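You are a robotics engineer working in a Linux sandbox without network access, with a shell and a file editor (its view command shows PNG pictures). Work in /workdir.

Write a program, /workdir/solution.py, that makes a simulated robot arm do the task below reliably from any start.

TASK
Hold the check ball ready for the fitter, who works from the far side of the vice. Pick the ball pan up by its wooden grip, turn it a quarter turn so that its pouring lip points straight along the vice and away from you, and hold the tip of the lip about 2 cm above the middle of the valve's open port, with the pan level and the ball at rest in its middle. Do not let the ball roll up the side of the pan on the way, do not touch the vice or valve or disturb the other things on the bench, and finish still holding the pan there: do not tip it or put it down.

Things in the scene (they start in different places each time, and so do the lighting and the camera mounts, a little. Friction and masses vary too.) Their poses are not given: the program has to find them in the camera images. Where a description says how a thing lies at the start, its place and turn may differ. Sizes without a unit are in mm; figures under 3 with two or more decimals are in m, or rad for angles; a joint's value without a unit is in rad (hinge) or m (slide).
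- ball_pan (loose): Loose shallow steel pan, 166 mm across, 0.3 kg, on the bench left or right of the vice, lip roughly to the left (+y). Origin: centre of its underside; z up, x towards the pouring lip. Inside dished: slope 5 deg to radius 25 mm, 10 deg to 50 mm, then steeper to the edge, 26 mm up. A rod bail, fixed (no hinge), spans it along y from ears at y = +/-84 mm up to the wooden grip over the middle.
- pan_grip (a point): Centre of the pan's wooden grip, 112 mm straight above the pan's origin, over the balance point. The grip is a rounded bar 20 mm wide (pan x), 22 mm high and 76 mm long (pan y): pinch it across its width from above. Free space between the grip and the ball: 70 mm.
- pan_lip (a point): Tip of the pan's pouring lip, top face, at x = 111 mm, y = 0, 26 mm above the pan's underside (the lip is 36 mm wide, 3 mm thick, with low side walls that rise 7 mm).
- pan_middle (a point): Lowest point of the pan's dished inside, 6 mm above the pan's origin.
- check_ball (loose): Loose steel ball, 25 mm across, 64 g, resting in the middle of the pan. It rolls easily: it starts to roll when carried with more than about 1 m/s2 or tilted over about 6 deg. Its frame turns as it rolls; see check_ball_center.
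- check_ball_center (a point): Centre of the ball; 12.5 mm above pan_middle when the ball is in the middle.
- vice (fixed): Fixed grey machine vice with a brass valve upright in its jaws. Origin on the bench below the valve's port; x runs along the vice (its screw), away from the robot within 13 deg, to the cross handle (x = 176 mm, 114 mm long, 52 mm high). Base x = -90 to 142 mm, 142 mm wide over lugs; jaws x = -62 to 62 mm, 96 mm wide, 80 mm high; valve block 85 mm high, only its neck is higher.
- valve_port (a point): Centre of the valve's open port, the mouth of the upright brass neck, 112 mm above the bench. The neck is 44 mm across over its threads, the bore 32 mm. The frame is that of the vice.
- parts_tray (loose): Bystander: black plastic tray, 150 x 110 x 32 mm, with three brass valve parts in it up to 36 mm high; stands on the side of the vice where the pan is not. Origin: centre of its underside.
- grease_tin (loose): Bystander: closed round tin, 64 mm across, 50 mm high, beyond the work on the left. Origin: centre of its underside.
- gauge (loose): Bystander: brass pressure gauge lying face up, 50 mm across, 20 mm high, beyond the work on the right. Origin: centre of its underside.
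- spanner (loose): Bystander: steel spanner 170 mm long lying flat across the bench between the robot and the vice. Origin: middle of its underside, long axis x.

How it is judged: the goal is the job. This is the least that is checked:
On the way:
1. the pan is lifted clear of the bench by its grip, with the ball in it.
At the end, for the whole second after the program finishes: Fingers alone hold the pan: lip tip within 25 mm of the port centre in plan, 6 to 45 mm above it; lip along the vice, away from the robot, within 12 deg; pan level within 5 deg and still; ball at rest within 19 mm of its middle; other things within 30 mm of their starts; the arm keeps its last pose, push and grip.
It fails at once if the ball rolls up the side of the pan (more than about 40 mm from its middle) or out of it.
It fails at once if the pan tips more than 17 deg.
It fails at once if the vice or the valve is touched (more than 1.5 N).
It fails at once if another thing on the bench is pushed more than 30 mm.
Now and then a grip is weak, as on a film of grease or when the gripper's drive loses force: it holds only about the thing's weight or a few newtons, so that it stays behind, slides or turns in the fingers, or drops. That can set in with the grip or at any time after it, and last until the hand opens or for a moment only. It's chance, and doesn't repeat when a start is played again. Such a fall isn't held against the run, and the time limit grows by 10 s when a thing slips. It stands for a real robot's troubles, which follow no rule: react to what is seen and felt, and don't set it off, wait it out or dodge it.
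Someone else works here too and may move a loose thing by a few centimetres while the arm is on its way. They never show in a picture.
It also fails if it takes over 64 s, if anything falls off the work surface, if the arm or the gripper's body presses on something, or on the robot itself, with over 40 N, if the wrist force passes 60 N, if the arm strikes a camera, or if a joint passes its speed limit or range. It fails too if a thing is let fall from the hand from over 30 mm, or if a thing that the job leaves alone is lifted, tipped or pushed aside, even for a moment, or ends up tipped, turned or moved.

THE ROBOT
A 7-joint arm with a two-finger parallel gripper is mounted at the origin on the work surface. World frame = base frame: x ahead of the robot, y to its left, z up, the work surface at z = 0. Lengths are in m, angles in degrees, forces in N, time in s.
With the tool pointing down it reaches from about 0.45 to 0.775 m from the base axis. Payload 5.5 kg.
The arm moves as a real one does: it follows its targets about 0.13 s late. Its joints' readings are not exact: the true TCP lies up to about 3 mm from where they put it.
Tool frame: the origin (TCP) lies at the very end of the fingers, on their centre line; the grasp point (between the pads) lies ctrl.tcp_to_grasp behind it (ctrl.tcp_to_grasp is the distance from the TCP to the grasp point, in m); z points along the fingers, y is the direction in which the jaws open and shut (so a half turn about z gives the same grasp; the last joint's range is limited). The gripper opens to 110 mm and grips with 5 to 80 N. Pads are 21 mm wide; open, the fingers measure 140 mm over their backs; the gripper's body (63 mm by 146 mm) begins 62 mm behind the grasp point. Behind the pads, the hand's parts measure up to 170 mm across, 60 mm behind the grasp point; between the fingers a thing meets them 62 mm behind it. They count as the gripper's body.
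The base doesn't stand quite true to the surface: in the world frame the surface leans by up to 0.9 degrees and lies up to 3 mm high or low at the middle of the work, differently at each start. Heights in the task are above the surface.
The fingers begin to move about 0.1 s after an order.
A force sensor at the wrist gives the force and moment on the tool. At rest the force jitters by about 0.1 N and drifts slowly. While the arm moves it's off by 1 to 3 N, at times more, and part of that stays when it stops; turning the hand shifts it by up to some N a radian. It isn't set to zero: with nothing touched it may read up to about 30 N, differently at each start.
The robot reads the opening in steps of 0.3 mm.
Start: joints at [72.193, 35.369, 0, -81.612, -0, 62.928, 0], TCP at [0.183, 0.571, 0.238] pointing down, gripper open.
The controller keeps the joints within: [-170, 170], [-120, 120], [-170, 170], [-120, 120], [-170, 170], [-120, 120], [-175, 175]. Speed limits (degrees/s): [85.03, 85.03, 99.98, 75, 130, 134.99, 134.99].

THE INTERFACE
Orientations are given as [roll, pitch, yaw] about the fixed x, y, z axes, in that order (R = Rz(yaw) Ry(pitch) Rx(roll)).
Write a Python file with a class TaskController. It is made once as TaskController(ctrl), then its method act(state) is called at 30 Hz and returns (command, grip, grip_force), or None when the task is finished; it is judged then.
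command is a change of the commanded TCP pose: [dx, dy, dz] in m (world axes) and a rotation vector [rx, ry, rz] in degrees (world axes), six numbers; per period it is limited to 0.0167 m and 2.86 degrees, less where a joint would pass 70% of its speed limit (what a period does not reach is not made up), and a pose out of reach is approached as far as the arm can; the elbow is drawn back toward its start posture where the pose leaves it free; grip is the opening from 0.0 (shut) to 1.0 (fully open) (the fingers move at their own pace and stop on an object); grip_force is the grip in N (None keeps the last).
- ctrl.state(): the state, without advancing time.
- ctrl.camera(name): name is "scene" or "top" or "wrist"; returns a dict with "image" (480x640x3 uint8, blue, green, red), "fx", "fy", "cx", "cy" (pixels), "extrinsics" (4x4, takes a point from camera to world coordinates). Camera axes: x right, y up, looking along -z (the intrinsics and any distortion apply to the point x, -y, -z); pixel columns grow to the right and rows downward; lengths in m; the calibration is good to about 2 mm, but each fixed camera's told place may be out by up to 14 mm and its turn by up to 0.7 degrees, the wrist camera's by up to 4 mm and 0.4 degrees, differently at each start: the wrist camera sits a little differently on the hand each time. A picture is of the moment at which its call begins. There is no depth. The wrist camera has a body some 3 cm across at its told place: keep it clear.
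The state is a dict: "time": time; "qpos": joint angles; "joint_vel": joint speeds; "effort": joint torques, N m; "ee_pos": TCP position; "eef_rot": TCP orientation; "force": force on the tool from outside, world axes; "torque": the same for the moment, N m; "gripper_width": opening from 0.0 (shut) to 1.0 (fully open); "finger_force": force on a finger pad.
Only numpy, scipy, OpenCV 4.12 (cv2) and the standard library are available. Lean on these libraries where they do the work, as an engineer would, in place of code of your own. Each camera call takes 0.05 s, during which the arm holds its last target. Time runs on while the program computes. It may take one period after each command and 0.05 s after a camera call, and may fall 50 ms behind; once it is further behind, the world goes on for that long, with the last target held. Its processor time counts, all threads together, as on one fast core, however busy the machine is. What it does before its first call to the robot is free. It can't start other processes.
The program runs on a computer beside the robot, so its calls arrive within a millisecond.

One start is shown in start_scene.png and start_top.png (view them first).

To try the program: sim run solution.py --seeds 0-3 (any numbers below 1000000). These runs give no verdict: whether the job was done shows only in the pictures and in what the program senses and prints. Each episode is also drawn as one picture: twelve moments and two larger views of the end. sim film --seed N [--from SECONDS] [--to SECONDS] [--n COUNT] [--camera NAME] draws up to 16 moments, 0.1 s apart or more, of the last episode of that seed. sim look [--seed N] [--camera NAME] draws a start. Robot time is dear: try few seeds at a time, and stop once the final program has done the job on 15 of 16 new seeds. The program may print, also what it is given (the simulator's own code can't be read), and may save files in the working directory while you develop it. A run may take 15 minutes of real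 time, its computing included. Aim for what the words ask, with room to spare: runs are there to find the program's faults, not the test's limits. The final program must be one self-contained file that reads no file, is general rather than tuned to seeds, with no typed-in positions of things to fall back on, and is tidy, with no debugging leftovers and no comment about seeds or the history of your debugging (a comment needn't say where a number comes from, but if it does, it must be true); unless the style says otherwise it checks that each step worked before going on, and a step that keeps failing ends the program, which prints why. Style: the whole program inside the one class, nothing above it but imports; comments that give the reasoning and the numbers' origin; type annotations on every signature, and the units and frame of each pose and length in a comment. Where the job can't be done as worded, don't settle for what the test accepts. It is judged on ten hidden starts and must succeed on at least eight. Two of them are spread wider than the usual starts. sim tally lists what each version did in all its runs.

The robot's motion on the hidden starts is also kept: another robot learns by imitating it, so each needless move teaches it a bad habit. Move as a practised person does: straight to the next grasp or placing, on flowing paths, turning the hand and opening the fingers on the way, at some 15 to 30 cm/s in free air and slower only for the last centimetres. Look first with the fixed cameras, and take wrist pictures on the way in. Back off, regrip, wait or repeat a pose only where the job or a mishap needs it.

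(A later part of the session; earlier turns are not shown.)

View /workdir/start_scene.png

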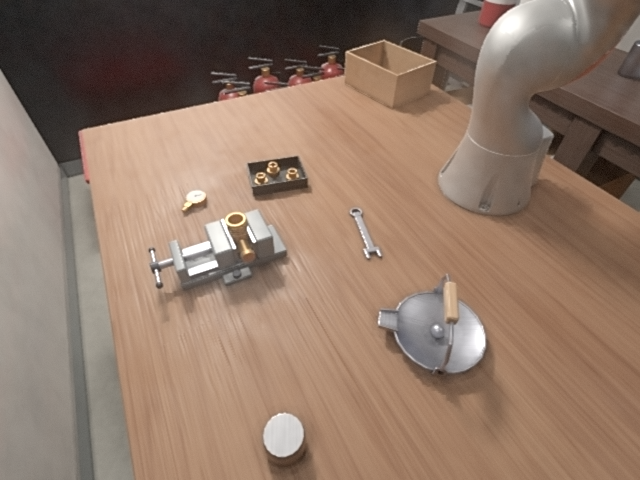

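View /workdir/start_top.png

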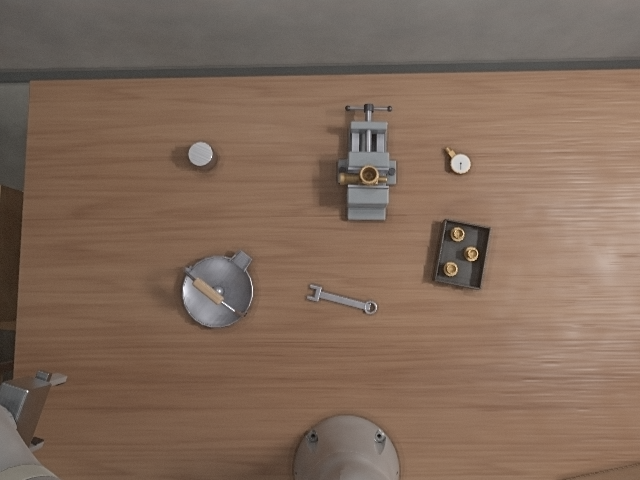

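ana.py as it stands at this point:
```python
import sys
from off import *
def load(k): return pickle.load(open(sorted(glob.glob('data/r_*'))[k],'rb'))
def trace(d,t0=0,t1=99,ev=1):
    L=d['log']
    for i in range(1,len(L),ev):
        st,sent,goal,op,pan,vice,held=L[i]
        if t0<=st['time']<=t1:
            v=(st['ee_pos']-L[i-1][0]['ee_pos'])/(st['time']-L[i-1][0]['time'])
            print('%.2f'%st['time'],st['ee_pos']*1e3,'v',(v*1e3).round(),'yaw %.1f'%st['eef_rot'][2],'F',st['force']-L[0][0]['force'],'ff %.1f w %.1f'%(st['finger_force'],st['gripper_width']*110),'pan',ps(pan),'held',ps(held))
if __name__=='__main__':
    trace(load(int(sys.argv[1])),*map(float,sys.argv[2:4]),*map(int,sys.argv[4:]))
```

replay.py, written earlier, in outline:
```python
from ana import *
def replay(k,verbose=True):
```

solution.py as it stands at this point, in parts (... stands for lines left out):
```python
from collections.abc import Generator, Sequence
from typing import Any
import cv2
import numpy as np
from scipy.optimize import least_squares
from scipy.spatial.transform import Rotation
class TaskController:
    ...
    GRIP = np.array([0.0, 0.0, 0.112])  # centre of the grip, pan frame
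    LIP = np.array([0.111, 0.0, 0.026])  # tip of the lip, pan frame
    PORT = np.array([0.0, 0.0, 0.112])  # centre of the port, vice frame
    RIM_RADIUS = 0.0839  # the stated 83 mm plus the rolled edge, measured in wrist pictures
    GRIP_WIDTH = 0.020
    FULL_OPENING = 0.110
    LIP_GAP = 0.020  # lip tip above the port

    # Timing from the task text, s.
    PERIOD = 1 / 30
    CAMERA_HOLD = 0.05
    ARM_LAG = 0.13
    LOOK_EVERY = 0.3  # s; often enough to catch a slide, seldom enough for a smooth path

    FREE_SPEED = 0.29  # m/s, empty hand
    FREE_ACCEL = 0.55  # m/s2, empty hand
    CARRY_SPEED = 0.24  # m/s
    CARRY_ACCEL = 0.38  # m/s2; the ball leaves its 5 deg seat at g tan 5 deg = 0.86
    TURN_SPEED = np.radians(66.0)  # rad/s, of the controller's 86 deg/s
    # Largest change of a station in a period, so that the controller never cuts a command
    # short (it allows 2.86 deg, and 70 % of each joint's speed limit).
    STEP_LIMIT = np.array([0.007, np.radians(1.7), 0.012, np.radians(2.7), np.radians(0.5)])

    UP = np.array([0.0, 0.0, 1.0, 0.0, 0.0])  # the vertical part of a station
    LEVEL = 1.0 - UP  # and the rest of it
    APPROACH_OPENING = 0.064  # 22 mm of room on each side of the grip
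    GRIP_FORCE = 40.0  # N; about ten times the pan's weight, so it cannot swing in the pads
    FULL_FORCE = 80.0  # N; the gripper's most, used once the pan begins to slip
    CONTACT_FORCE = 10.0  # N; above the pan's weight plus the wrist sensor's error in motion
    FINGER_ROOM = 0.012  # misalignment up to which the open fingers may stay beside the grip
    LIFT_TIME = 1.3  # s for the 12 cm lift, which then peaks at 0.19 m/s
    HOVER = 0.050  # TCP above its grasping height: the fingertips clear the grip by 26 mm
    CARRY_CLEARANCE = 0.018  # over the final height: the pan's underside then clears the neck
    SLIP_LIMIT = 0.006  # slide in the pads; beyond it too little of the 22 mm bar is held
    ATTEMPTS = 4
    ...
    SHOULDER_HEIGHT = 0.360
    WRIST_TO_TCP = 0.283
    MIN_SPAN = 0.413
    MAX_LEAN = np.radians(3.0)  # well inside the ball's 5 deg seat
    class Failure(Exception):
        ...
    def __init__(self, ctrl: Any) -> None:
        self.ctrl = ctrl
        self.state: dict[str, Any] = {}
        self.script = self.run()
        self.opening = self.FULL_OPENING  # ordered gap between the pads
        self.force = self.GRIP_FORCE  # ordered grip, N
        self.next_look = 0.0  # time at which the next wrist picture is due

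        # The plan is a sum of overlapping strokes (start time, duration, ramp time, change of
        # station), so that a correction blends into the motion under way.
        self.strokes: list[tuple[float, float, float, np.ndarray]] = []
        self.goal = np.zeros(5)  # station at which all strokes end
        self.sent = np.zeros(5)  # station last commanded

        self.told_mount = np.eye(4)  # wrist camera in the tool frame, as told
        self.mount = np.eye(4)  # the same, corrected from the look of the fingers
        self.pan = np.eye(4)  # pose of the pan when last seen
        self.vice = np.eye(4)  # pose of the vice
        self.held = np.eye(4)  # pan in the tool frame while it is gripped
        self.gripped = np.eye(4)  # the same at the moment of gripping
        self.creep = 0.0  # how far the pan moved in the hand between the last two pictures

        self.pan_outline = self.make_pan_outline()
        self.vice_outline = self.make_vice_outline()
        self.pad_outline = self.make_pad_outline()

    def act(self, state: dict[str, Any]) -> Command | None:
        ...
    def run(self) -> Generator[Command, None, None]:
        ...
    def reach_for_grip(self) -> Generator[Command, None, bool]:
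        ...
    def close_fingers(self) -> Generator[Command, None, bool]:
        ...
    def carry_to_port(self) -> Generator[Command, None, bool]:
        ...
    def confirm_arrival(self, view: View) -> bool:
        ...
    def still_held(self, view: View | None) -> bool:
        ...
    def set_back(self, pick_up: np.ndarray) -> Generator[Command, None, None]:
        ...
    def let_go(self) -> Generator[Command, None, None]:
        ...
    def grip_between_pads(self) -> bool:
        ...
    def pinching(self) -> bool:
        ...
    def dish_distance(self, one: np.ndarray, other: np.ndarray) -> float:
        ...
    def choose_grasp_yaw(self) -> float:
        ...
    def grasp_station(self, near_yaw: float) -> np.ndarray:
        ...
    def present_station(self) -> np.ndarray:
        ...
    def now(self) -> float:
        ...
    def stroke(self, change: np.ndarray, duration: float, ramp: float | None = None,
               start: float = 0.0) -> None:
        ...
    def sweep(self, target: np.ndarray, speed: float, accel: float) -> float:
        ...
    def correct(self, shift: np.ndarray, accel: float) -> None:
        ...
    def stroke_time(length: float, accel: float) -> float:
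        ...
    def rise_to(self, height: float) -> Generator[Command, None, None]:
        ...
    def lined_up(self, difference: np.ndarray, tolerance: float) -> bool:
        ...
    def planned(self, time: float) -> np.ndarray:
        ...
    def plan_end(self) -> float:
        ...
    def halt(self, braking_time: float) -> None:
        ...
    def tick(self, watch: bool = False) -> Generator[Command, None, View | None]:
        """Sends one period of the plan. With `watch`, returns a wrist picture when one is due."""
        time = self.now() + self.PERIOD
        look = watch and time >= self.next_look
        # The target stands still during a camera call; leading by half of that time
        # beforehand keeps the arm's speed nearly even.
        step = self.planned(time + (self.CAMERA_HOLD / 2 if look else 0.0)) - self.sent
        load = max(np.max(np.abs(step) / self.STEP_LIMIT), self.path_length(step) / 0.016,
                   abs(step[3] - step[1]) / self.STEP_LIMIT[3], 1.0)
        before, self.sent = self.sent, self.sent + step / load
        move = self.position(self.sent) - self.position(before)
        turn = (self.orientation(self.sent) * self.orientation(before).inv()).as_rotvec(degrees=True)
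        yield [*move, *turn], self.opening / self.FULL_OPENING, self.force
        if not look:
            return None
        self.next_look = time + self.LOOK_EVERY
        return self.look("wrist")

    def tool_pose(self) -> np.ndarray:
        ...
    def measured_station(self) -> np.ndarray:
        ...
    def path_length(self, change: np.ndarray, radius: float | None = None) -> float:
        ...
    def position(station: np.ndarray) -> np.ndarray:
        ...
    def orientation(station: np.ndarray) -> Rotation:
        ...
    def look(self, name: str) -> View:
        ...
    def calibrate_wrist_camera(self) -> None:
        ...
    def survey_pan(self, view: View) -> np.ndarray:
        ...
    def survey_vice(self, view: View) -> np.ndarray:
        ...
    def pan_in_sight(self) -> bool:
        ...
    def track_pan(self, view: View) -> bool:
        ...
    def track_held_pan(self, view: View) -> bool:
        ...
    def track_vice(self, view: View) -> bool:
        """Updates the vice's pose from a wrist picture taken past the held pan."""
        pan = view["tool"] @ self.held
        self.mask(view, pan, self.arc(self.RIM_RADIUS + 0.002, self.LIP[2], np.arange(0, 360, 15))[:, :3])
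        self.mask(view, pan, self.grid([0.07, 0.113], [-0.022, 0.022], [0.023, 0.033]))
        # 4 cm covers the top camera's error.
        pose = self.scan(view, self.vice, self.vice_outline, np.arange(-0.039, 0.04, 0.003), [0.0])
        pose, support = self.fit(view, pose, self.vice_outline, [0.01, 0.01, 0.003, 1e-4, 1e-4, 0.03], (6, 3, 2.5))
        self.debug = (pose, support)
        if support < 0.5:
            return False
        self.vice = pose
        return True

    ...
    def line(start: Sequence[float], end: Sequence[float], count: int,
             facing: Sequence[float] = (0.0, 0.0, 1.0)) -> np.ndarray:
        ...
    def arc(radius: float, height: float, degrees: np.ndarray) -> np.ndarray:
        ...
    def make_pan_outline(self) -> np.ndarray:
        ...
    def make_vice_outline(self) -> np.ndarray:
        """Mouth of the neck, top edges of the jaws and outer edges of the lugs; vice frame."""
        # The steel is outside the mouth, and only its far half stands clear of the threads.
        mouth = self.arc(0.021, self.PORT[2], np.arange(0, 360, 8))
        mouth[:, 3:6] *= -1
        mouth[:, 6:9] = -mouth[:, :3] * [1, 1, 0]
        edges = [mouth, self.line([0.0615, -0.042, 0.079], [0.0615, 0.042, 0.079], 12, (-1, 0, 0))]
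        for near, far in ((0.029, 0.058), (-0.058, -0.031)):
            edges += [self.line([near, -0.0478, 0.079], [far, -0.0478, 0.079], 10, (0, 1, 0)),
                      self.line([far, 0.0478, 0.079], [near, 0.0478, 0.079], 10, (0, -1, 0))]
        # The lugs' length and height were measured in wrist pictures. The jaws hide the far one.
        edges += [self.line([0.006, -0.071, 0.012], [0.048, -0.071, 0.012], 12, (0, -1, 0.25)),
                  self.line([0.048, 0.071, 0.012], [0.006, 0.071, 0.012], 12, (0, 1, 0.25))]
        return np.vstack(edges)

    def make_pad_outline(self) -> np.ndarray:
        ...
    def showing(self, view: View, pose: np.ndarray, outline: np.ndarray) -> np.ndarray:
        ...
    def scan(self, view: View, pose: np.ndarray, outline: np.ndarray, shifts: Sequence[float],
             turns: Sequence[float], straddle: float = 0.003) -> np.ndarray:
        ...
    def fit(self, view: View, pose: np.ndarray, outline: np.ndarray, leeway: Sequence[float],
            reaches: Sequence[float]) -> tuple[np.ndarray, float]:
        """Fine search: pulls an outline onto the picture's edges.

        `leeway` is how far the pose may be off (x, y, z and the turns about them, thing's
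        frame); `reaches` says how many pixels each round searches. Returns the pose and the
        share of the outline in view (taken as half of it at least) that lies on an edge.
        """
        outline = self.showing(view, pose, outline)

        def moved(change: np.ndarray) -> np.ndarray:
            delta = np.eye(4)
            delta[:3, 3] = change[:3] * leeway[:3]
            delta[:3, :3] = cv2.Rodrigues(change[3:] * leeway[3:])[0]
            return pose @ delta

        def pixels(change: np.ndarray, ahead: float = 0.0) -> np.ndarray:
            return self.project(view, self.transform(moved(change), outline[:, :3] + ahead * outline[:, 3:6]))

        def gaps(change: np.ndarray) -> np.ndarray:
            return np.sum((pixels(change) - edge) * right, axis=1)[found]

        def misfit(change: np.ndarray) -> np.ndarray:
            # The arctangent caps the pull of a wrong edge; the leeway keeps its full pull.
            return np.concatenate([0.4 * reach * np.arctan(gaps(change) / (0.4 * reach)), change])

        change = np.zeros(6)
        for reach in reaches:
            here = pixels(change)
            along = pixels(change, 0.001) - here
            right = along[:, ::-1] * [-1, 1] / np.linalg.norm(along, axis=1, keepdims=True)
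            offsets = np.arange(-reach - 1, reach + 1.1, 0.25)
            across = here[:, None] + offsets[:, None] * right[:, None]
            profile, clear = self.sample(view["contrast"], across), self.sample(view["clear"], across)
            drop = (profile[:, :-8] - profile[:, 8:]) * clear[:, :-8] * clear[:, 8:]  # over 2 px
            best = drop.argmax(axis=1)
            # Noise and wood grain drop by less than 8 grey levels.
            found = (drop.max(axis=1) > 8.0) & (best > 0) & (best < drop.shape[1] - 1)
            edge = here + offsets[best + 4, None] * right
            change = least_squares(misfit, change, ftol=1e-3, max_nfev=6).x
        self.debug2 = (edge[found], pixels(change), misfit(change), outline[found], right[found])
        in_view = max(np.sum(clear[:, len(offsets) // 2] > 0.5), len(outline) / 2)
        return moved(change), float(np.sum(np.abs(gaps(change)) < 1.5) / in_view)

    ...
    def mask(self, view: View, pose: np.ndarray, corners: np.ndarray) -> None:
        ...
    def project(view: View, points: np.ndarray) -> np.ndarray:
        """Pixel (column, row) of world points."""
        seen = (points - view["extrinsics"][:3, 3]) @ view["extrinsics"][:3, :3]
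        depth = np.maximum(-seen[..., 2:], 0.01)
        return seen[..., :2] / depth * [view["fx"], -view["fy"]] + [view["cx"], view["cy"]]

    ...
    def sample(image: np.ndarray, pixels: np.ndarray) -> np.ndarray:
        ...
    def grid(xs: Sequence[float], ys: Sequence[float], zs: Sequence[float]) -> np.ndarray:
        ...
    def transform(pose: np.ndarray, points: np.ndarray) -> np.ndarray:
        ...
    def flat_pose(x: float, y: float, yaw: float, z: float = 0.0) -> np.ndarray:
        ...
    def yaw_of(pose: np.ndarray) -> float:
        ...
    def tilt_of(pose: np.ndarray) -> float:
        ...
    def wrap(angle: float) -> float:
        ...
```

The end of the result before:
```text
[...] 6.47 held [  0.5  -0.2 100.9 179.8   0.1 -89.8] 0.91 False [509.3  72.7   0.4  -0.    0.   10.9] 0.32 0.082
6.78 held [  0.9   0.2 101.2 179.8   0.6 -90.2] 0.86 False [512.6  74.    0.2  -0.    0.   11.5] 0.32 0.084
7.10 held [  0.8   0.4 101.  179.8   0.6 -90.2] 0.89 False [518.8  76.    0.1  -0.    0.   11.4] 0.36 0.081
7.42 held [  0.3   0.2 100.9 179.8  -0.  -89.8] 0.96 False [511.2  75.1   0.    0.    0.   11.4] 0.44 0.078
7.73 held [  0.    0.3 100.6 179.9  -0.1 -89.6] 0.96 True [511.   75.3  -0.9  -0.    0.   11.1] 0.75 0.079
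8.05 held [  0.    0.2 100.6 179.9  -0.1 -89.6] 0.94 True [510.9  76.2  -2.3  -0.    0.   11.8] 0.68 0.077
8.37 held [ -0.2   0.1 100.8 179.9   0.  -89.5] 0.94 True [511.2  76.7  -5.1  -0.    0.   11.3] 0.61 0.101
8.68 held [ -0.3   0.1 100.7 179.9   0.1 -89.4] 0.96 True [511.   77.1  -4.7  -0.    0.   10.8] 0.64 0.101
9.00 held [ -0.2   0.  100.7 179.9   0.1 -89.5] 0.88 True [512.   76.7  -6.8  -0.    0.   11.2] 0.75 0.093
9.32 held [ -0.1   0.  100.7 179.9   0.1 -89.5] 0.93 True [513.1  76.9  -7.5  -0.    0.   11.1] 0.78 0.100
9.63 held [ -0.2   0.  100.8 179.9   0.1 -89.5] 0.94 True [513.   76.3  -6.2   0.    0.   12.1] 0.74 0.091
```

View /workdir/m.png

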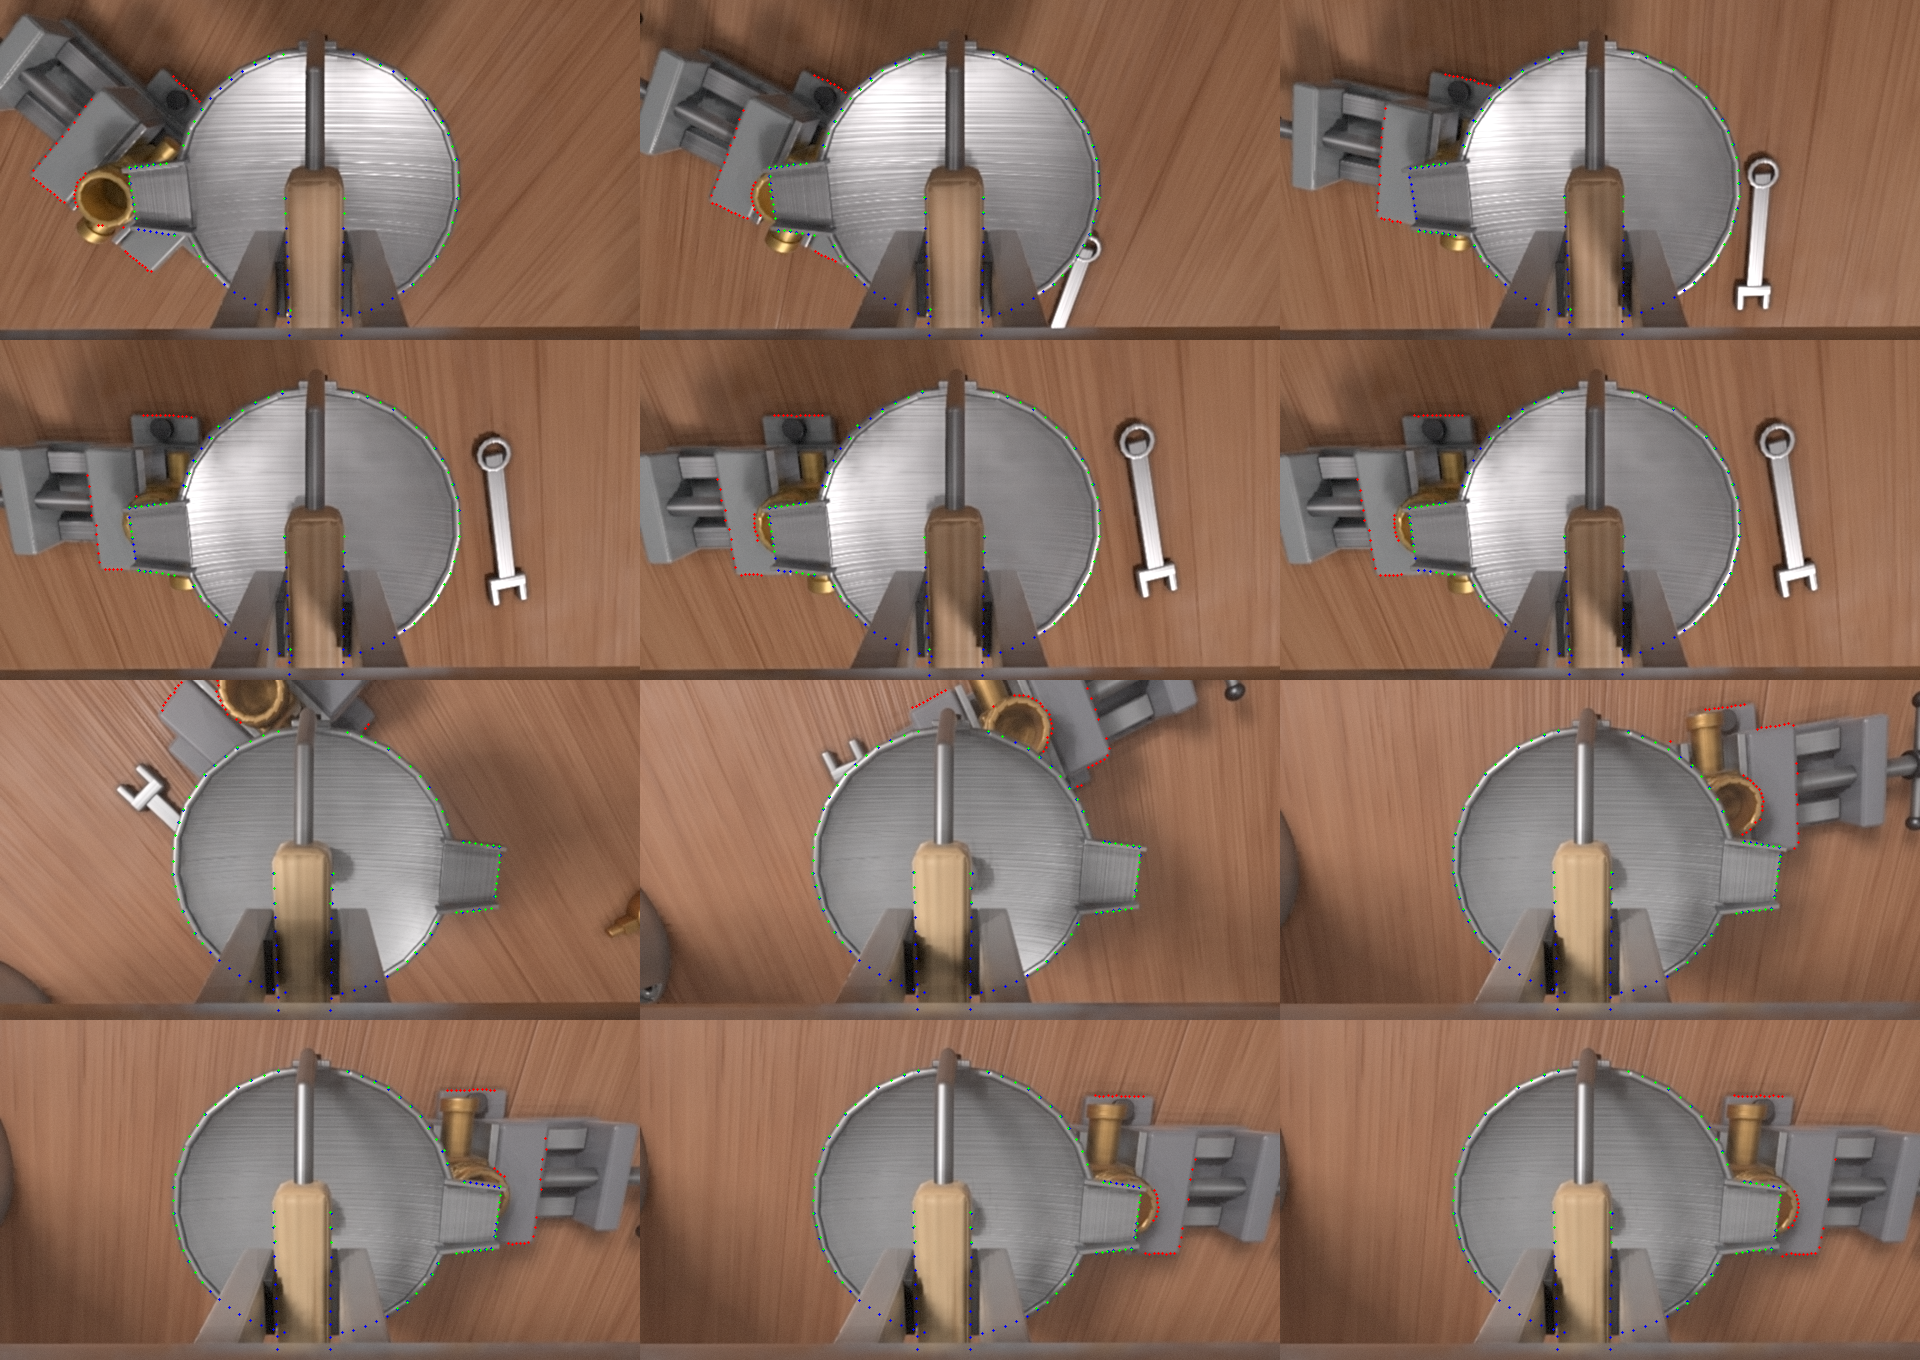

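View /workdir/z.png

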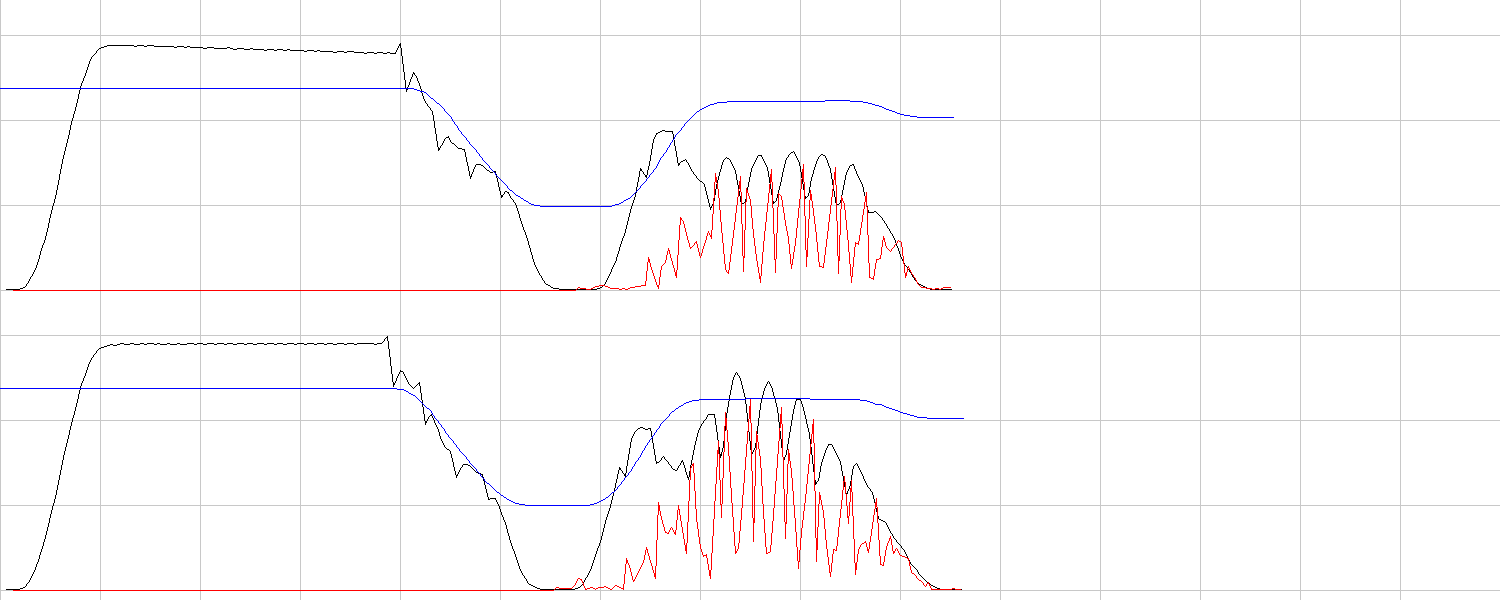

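```bash
cd /workdir; cat > bundle2.py <<'E'
from ana import *
from scipy.optimize import least_squares
np.set_printoptions(precision=2)
c=C(); T=TC(c); seqs=[]
def add(views,vice):
    S=[]
    for v,held in views:
        T.vice=vice; T.held=held; T.track_vice(v)
        if T.debug[1]>.4: S.append((v,T.debug2[0],T.debug2[3],T.debug2[4]))
    if len(S)>2: seqs.append((vice,S))
f=sorted(glob.glob('data/p_*'))[0]
log,pics=pickle.load(open(f,'rb')); T.state,c.cam=pics[0]; T.calibrate_wrist_camera(); V=[]
for st,cam in pics[1:]:
    T.state,c.cam=st,cam; V.append((T.look('wrist'),T.flat_pose(1,1,0,.5)))
add(V,T.flat_pose(.648,-.075,-.208))
for k in range(2,len(glob.glob('data/r_*'))):
    d=load(k); T.told_mount=T.mount=d['mount']; V=[]
    for n,st,cam in d['pics'][1:]:
        if n!='wrist': continue
        T.state,c.cam=st,cam; V.append((T.look('wrist'),cam['pre']['held'] if st['finger_force']>1 else T.flat_pose(1,1,0,.5)))
    add(V,cam['pre']['vice'])
print([len(s[1]) for s in seqs])
def res(x,use):
    g=x[:7]*use*1e-3; out=[]
    for i,(pan,S) in enumerate(seqs):
        p=x[7+4*i:11+4*i]; D=T.flat_pose(p[0]*1e-3,p[1]*1e-3,p[3]*.01745,p[2]*1e-3)
        for v,e,o,r in S:
            P=o[:,:3].copy(); ring=P[:,2]>.1; lug=P[:,2]<.05; xe=(P[:,0]>.06)&~ring&~lug; ye=~(ring|lug|xe)
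            P[ring,:2]*=1+g[0]/.021; P[xe,0]+=g[1]; P[ye,1]+=np.sign(P[ye,1])*g[2]; P[lug,1]+=np.sign(P[lug,1])*g[3]; P[lug,2]+=g[4]; P[xe|ye,2]+=g[5]; P[ring,2]+=g[6]
            out.append(((T.project(v,T.transform(pan@D,P))-e)*r).sum(1))
    return np.concatenate(out+[x*1e-3])
for use in ([0]*7,[1,1,1,1,0,0,0],[1,1,1,1,1,0,0],[1,1,1,1,1,1,0]):
    r=least_squares(res,np.zeros(7+4*len(seqs)),args=(np.array(use),),loss='cauchy',f_scale=.7)
    print(use,round(r.cost,1),r.x[:7]); print((r.x[7:].reshape(-1,4)[:,2]+[s[0][2,3]*1e3 for s in seqs]))
E
python3 bundle2.py 2>/dev/null
python3 - <<'E'
s=open('solution.py').read()
def rep(a,b):
    global s
    assert s.count(a)==1,(s.count(a),a); s=s.replace(a,b)
rep('''        load = max(np.max(np.abs(step) / self.STEP_LIMIT), self.path_length(step) / 0.016,
                   abs(step[3] - step[1]) / self.STEP_LIMIT[3], 1.0)
        before, self.sent = self.sent, self.sent + step / load
''','''        # Travel and turn are limited apart, so that a fast turn does not make the travel uneven.
        step[:3] /= max(*(np.abs(step[:3]) / self.STEP_LIMIT[:3]), self.path_length(step) / 0.016, 1.0)
        step[3] = step[1] + np.clip(step[3] - step[1], -self.STEP_LIMIT[3], self.STEP_LIMIT[3])  # joint 7
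        step = np.clip(step, -self.STEP_LIMIT, self.STEP_LIMIT)
        before, self.sent = self.sent, self.sent + step
''')
rep("LOOK_EVERY = 0.3 ","LOOK_EVERY = 0.35 ")
rep("np.radians(66.0)","np.radians(63.0)")
rep('''        seen = (points - view["extrinsics"][:3, 3]) @ view["extrinsics"][:3, :3]
        depth = np.maximum(-seen[..., 2:], 0.01)
        return seen[..., :2] / depth * [view["fx"], -view["fy"]] + [view["cx"], view["cy"]]
''','''        # The camera looks along -z with y up, hence the signs.
        lens = np.array([[view["fx"], 0, -view["cx"]], [0, -view["fy"], -view["cy"]], [0, 0, -1]])
        matrix = lens @ np.linalg.inv(view["extrinsics"])[:3]
        return cv2.perspectiveTransform(points.reshape(1, -1, 3), matrix).reshape(*points.shape[:-1], 2)
''')
rep('''        self.ctrl = ctrl
''','''        cv2.setNumThreads(1)  # the time of all threads counts, so more would only add overhead
        self.ctrl = ctrl
''')
open('solution.py','w').write(s)
E
python3 - <<'E'
import cProfile,pstats
from replay import *
cProfile.run('replay(-1,False)','p.prof'); pstats.Stats('p.prof').sort_stats('cumtime').print_stats(22)
E
```

```text
[4, 9, 9]
[0, 0, 0, 0, 0, 0, 0] 180.6 [0. 0. 0. 0. 0. 0. 0.]
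[-3.01 -0.04 -3.51]
[1, 1, 1, 1, 0, 0, 0] 152.4 [ 0.37 -0.49 -0.69 -0.26 -0.    0.   -0.  ]
[-2.06  0.96 -3.01]
[1, 1, 1, 1, 1, 0, 0] 150.1 [ 0.2  -0.67 -0.95 -0.41 -1.38  0.    0.  ]
[-1.69  1.5  -2.63]
[1, 1, 1, 1, 1, 1, 0] 150.0 [ 0.26 -0.74 -1.01 -0.41 -1.17  0.32  0.  ]
[-1.89  1.29 -2.82]
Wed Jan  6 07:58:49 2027    p.prof

         272921 function calls (272527 primitive calls) in 1.325 seconds

   Ordered by: cumulative time
   List reduced from 350 to 22 due to restriction <22>

   ncalls  tottime  percall  cumtime  percall filename:lineno(function)
        1    0.000    0.000    1.325    1.325 {built-in method builtins.exec}
        1    0.003    0.003    1.325    1.325 <string>:1(<module>)
        1    0.010    0.010    1.322    1.322 /workdir/replay.py:2(replay)
       24    0.025    0.001    1.011    0.042 /workdir/solution.py:691(fit)
       12    0.001    0.000    0.598    0.050 /workdir/solution.py:598(track_vice)
       12    0.001    0.000    0.542    0.045 /workdir/solution.py:582(track_held_pan)
     2320    0.037    0.000    0.493    0.000 /workdir/solution.py:713(misfit)
     2344    0.029    0.000    0.459    0.000 /workdir/solution.py:710(gaps)
     2512    0.047    0.000    0.410    0.000 /workdir/solution.py:707(pixels)
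     2587    0.040    0.000    0.217    0.000 /workdir/solution.py:743(project)
```

```bash
cd /workdir; python3 - <<'E'
s=open('solution.py').read()
def rep(a,b,n=1):
    global s
    assert s.count(a)==n,(s.count(a),a); s=s.replace(a,b)
rep("import least_squares","import approx_fprime, leastsq")
rep('''        def misfit(change: np.ndarray) -> np.ndarray:
            # The arctangent caps the pull of a wrong edge; the leeway keeps its full pull.
            return np.concatenate([0.4 * reach * np.arctan(gaps(change) / (0.4 * reach)), change])
''','''        def misfit(step: np.ndarray) -> np.ndarray:
            # Linearised, to fit in a camera call's time. The arctangent caps the pull of a
            # wrong edge; the leeway keeps its full pull.
            capped = 0.4 * reach * np.arctan((gap + slope @ step) / (0.4 * reach))
            return np.concatenate([capped, change + step])
''')
rep('''            change = least_squares(misfit, change, ftol=1e-3, max_nfev=6).x
''','''            if np.sum(found) < 6:
                self.debug2 = (edge[found], pixels(change), gaps(change), outline[found], right[found])
                return pose, 0.0
            gap, slope = gaps(change), approx_fprime(change, gaps, 0.01)
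            change = change + leastsq(misfit, np.zeros(6), ftol=1e-4, full_output=True)[0]
''')
rep("pixels(change), misfit(change), outline","pixels(change), np.r_[gaps(change),change], outline")
rep("self.arc(0.021,","self.arc(0.0213,"); rep("0.0615","0.061",2); rep("0.0478","0.047",4); rep("0.071, 0.012","0.0707, 0.011",4)
rep("[0.01, 0.01, 0.003, 1e-4, 1e-4, 0.03]","[0.01, 0.01, 0.001, 1e-4, 1e-4, 0.01]")
rep('''        # The steel is outside the mouth''','''        # Sizes are the task text's, less the rounding of the edges seen in wrist pictures.
        # The steel is outside the mouth''')
rep('''        # 4 cm covers the top camera's error.
''','''        # 4 cm covers the top camera's error. One picture tells height and yaw less well than
        # the plan position, so their tight leeway averages them over several.
''')
open('solution.py','w').write(s)
E
wc solution.py; python3 replay.py -2 -1;  cat solution.py devtail.py > dev.py; sim run dev.py --seeds 11,4,14,5
```

```text
  787  5480 43974 solution.py
6.37 held [   0.3    1.5   99.7 -179.9    0.8   89.7] 0.87 False [630. -63.   0.   0.   0. -12.] 0.00 0.028
6.68 held [   0.3    1.4   99.6 -179.9    0.8   89.8] 0.88 False [618. -69.   0.   0.   0. -12.] 0.00 0.027
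7.00 held [   0.3    1.5   99.9 -179.9    0.8   89.7] 0.88 False [648.1 -74.6   0.   -0.   -0.  -12.1] 0.36 0.036
7.32 held [   0.2    1.3   99.9 -179.8    0.8   89.5] 0.91 False [647.4 -74.4  -0.    0.   -0.  -11.9] 0.42 0.036
7.63 held [   0.3    1.5   99.8 -179.9    0.8   89.6] 0.68 True [646.4 -74.7   0.9  -0.   -0.  -12. ] 0.82 0.038
7.95 held [   1.1    1.2  100.4 -179.9    0.6   90.2] 0.74 True [646.2 -75.2   1.2  -0.    0.  -11.8] 0.75 0.043
8.27 held [   1.1    0.9  100.2 -179.9    0.5   90.2] 0.86 True [647.  -75.1   0.5  -0.    0.  -11.8] 0.96 0.044
8.58 held [   0.6    0.7  100.1 -179.8    0.5   89.8] 0.73 True [648.  -74.9  -0.8  -0.    0.  -11.9] 0.84 0.039
8.90 held [   0.4    0.8   99.7 -179.9    0.5   89.8] 0.77 True [649.  -75.   -1.7  -0.    0.  -11.9] 0.72 0.038
9.22 held [   0.4    0.8   99.5 -179.9    0.5   89.9] 0.80 True [649.2 -75.6  -2.4  -0.    0.  -11.8] 0.95 0.039
9.53 held [   0.3    0.9   99.6 -179.9    0.5   89.8] 0.80 True [649.3 -75.6  -2.4  -0.    0.  -11.5] 0.95 0.039
6.15 held [  0.9  -0.  101.  179.9   0.3 -90.1] 0.81 False [462.  51.   0.   0.   0.  12.] 0.00 0.032
6.47 held [  0.5  -0.2 100.9 179.8   0.1 -89.8] 0.92 False [503.3  72.1   0.   -0.    0.   11.9] 0.32 0.039
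6.78 held [  1.    0.2 101.2 179.8   0.6 -90.2] 0.86 False [509.6  74.    0.    0.    0.   11.9] 0.32 0.036
7.10 held [  0.8   0.4 101.  179.8   0.6 -90.2] 0.88 False [518.7  76.4   0.   -0.    0.   11.8] 0.36 0.036
7.42 held [  0.3   0.1 100.8 179.9  -0.  -89.8] 0.96 False [511.4  75.2   0.    0.    0.   11.8] 0.41 0.025
7.73 held [  0.    0.2 100.5 179.9  -0.1 -89.6] 0.96 True [511.2  75.4  -0.1   0.    0.   11.2] 0.71 0.033
8.05 held [ -0.    0.2 100.6 179.9  -0.1 -89.6] 0.94 True [511.1  76.   -1.2  -0.    0.   11.1] 0.74 0.033
8.37 held [ -0.2   0.1 100.8 179.9   0.  -89.5] 0.94 True [510.3  76.5  -1.7  -0.    0.   11.2] 0.60 0.042
8.68 held [ -0.2   0.  100.7 179.9   0.1 -89.4] 0.96 True [510.9  76.9  -4.8  -0.    0.   11.7] 0.73 0.040
9.00 held [ -0.2   0.  100.7 179.9   0.1 -89.4] 0.87 True [511.   76.8  -4.6  -0.    0.   11.1] 0.75 0.033
9.32 held [ -0.2  -0.  100.7 179.9   0.1 -89.5] 0.91 True [512.4  76.7  -5.7   0.    0.   11.3] 0.81 0.036
9.63 held [ -0.2  -0.  100.7 179.9   0.1 -89.5] 0.94 True [512.5  76.7  -6.1   0.    0.   11.1] 0.74 0.041
seed 11: ran (8.92 s)
  peaks (forces smoothed over 0.04 s; joint_speed as a share of its limit): {'wrist_N': 6.72, 'joint_speed': 0.39}
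  printed:
    Holding: lip 2.4 mm from the port's axis and 21.7 mm above it, 0.7 deg off the vice, pan 3.4 deg off level.
    The vice is too near the base for a level pan, so the pan leans a little.
    /workdir/data/r_1799222388.69.pkl t=7.52 mount [-3.1  0.7 -0.9] cpu max 0.077 vice z -3.5 pan z -5.1
seed 4: ran (11.77 s)
  peaks (forces smoothed over 0.04 s; joint_speed as a share of its limit): {'wrist_N': 5.52, 'joint_speed': 0.5}
  printed:
    Holding: lip 1.2 mm from the port's axis and 21.4 mm above it, 0.1 deg off the vice, pan 0.3 deg off level.
    /workdir/data/r_1799222384.25.pkl t=10.37 mount [ 0.6 -0.5 -2.4] cpu max 0.080 vice z -0.9 pan z 0.7
seed 14: ran (9.63 s)
  peaks (forces smoothed over 0.04 s; joint_speed as a share of its limit): {'wrist_N': 5.28, 'joint_speed': 0.45}
  printed:
    Holding: lip 1.9 mm from the port's axis and 22.7 mm above it, -0.1 deg off the vice, pan 0.1 deg off level.
    /workdir/data/r_1799222378.09.pkl t=8.23 mount [-1.9  0.2  1.2] cpu max 0.086 vice z -3.4 pan z -2.4
seed 5: ran (10.07 s)
  peaks (forces smoothed over 0.04 s; joint_speed as a share of its limit): {'wrist_N': 6.49, 'joint_speed': 0.34}
  printed:
    The pan has slipped 18 mm in the fingers.
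    Holding: lip 1.0 mm from the port's axis and 20.7 mm above it, -0.6 deg off the vice, pan 0.1 deg off level.
    /workdir/data/r_1799222394.90.pkl t=8.67 mount [ 2.8  0.4 -1.1] cpu max 0.073 vice z -1.3 pan z 1.5
seed 4 drawn, picture: /workdir/pics/film_12_4.png
seed 5 drawn, picture: /workdir/pics/film_12_5.png
seed 11 drawn, picture: /workdir/pics/film_12_11.png
seed 14 drawn, picture: /workdir/pics/film_12_14.png
4 run
```

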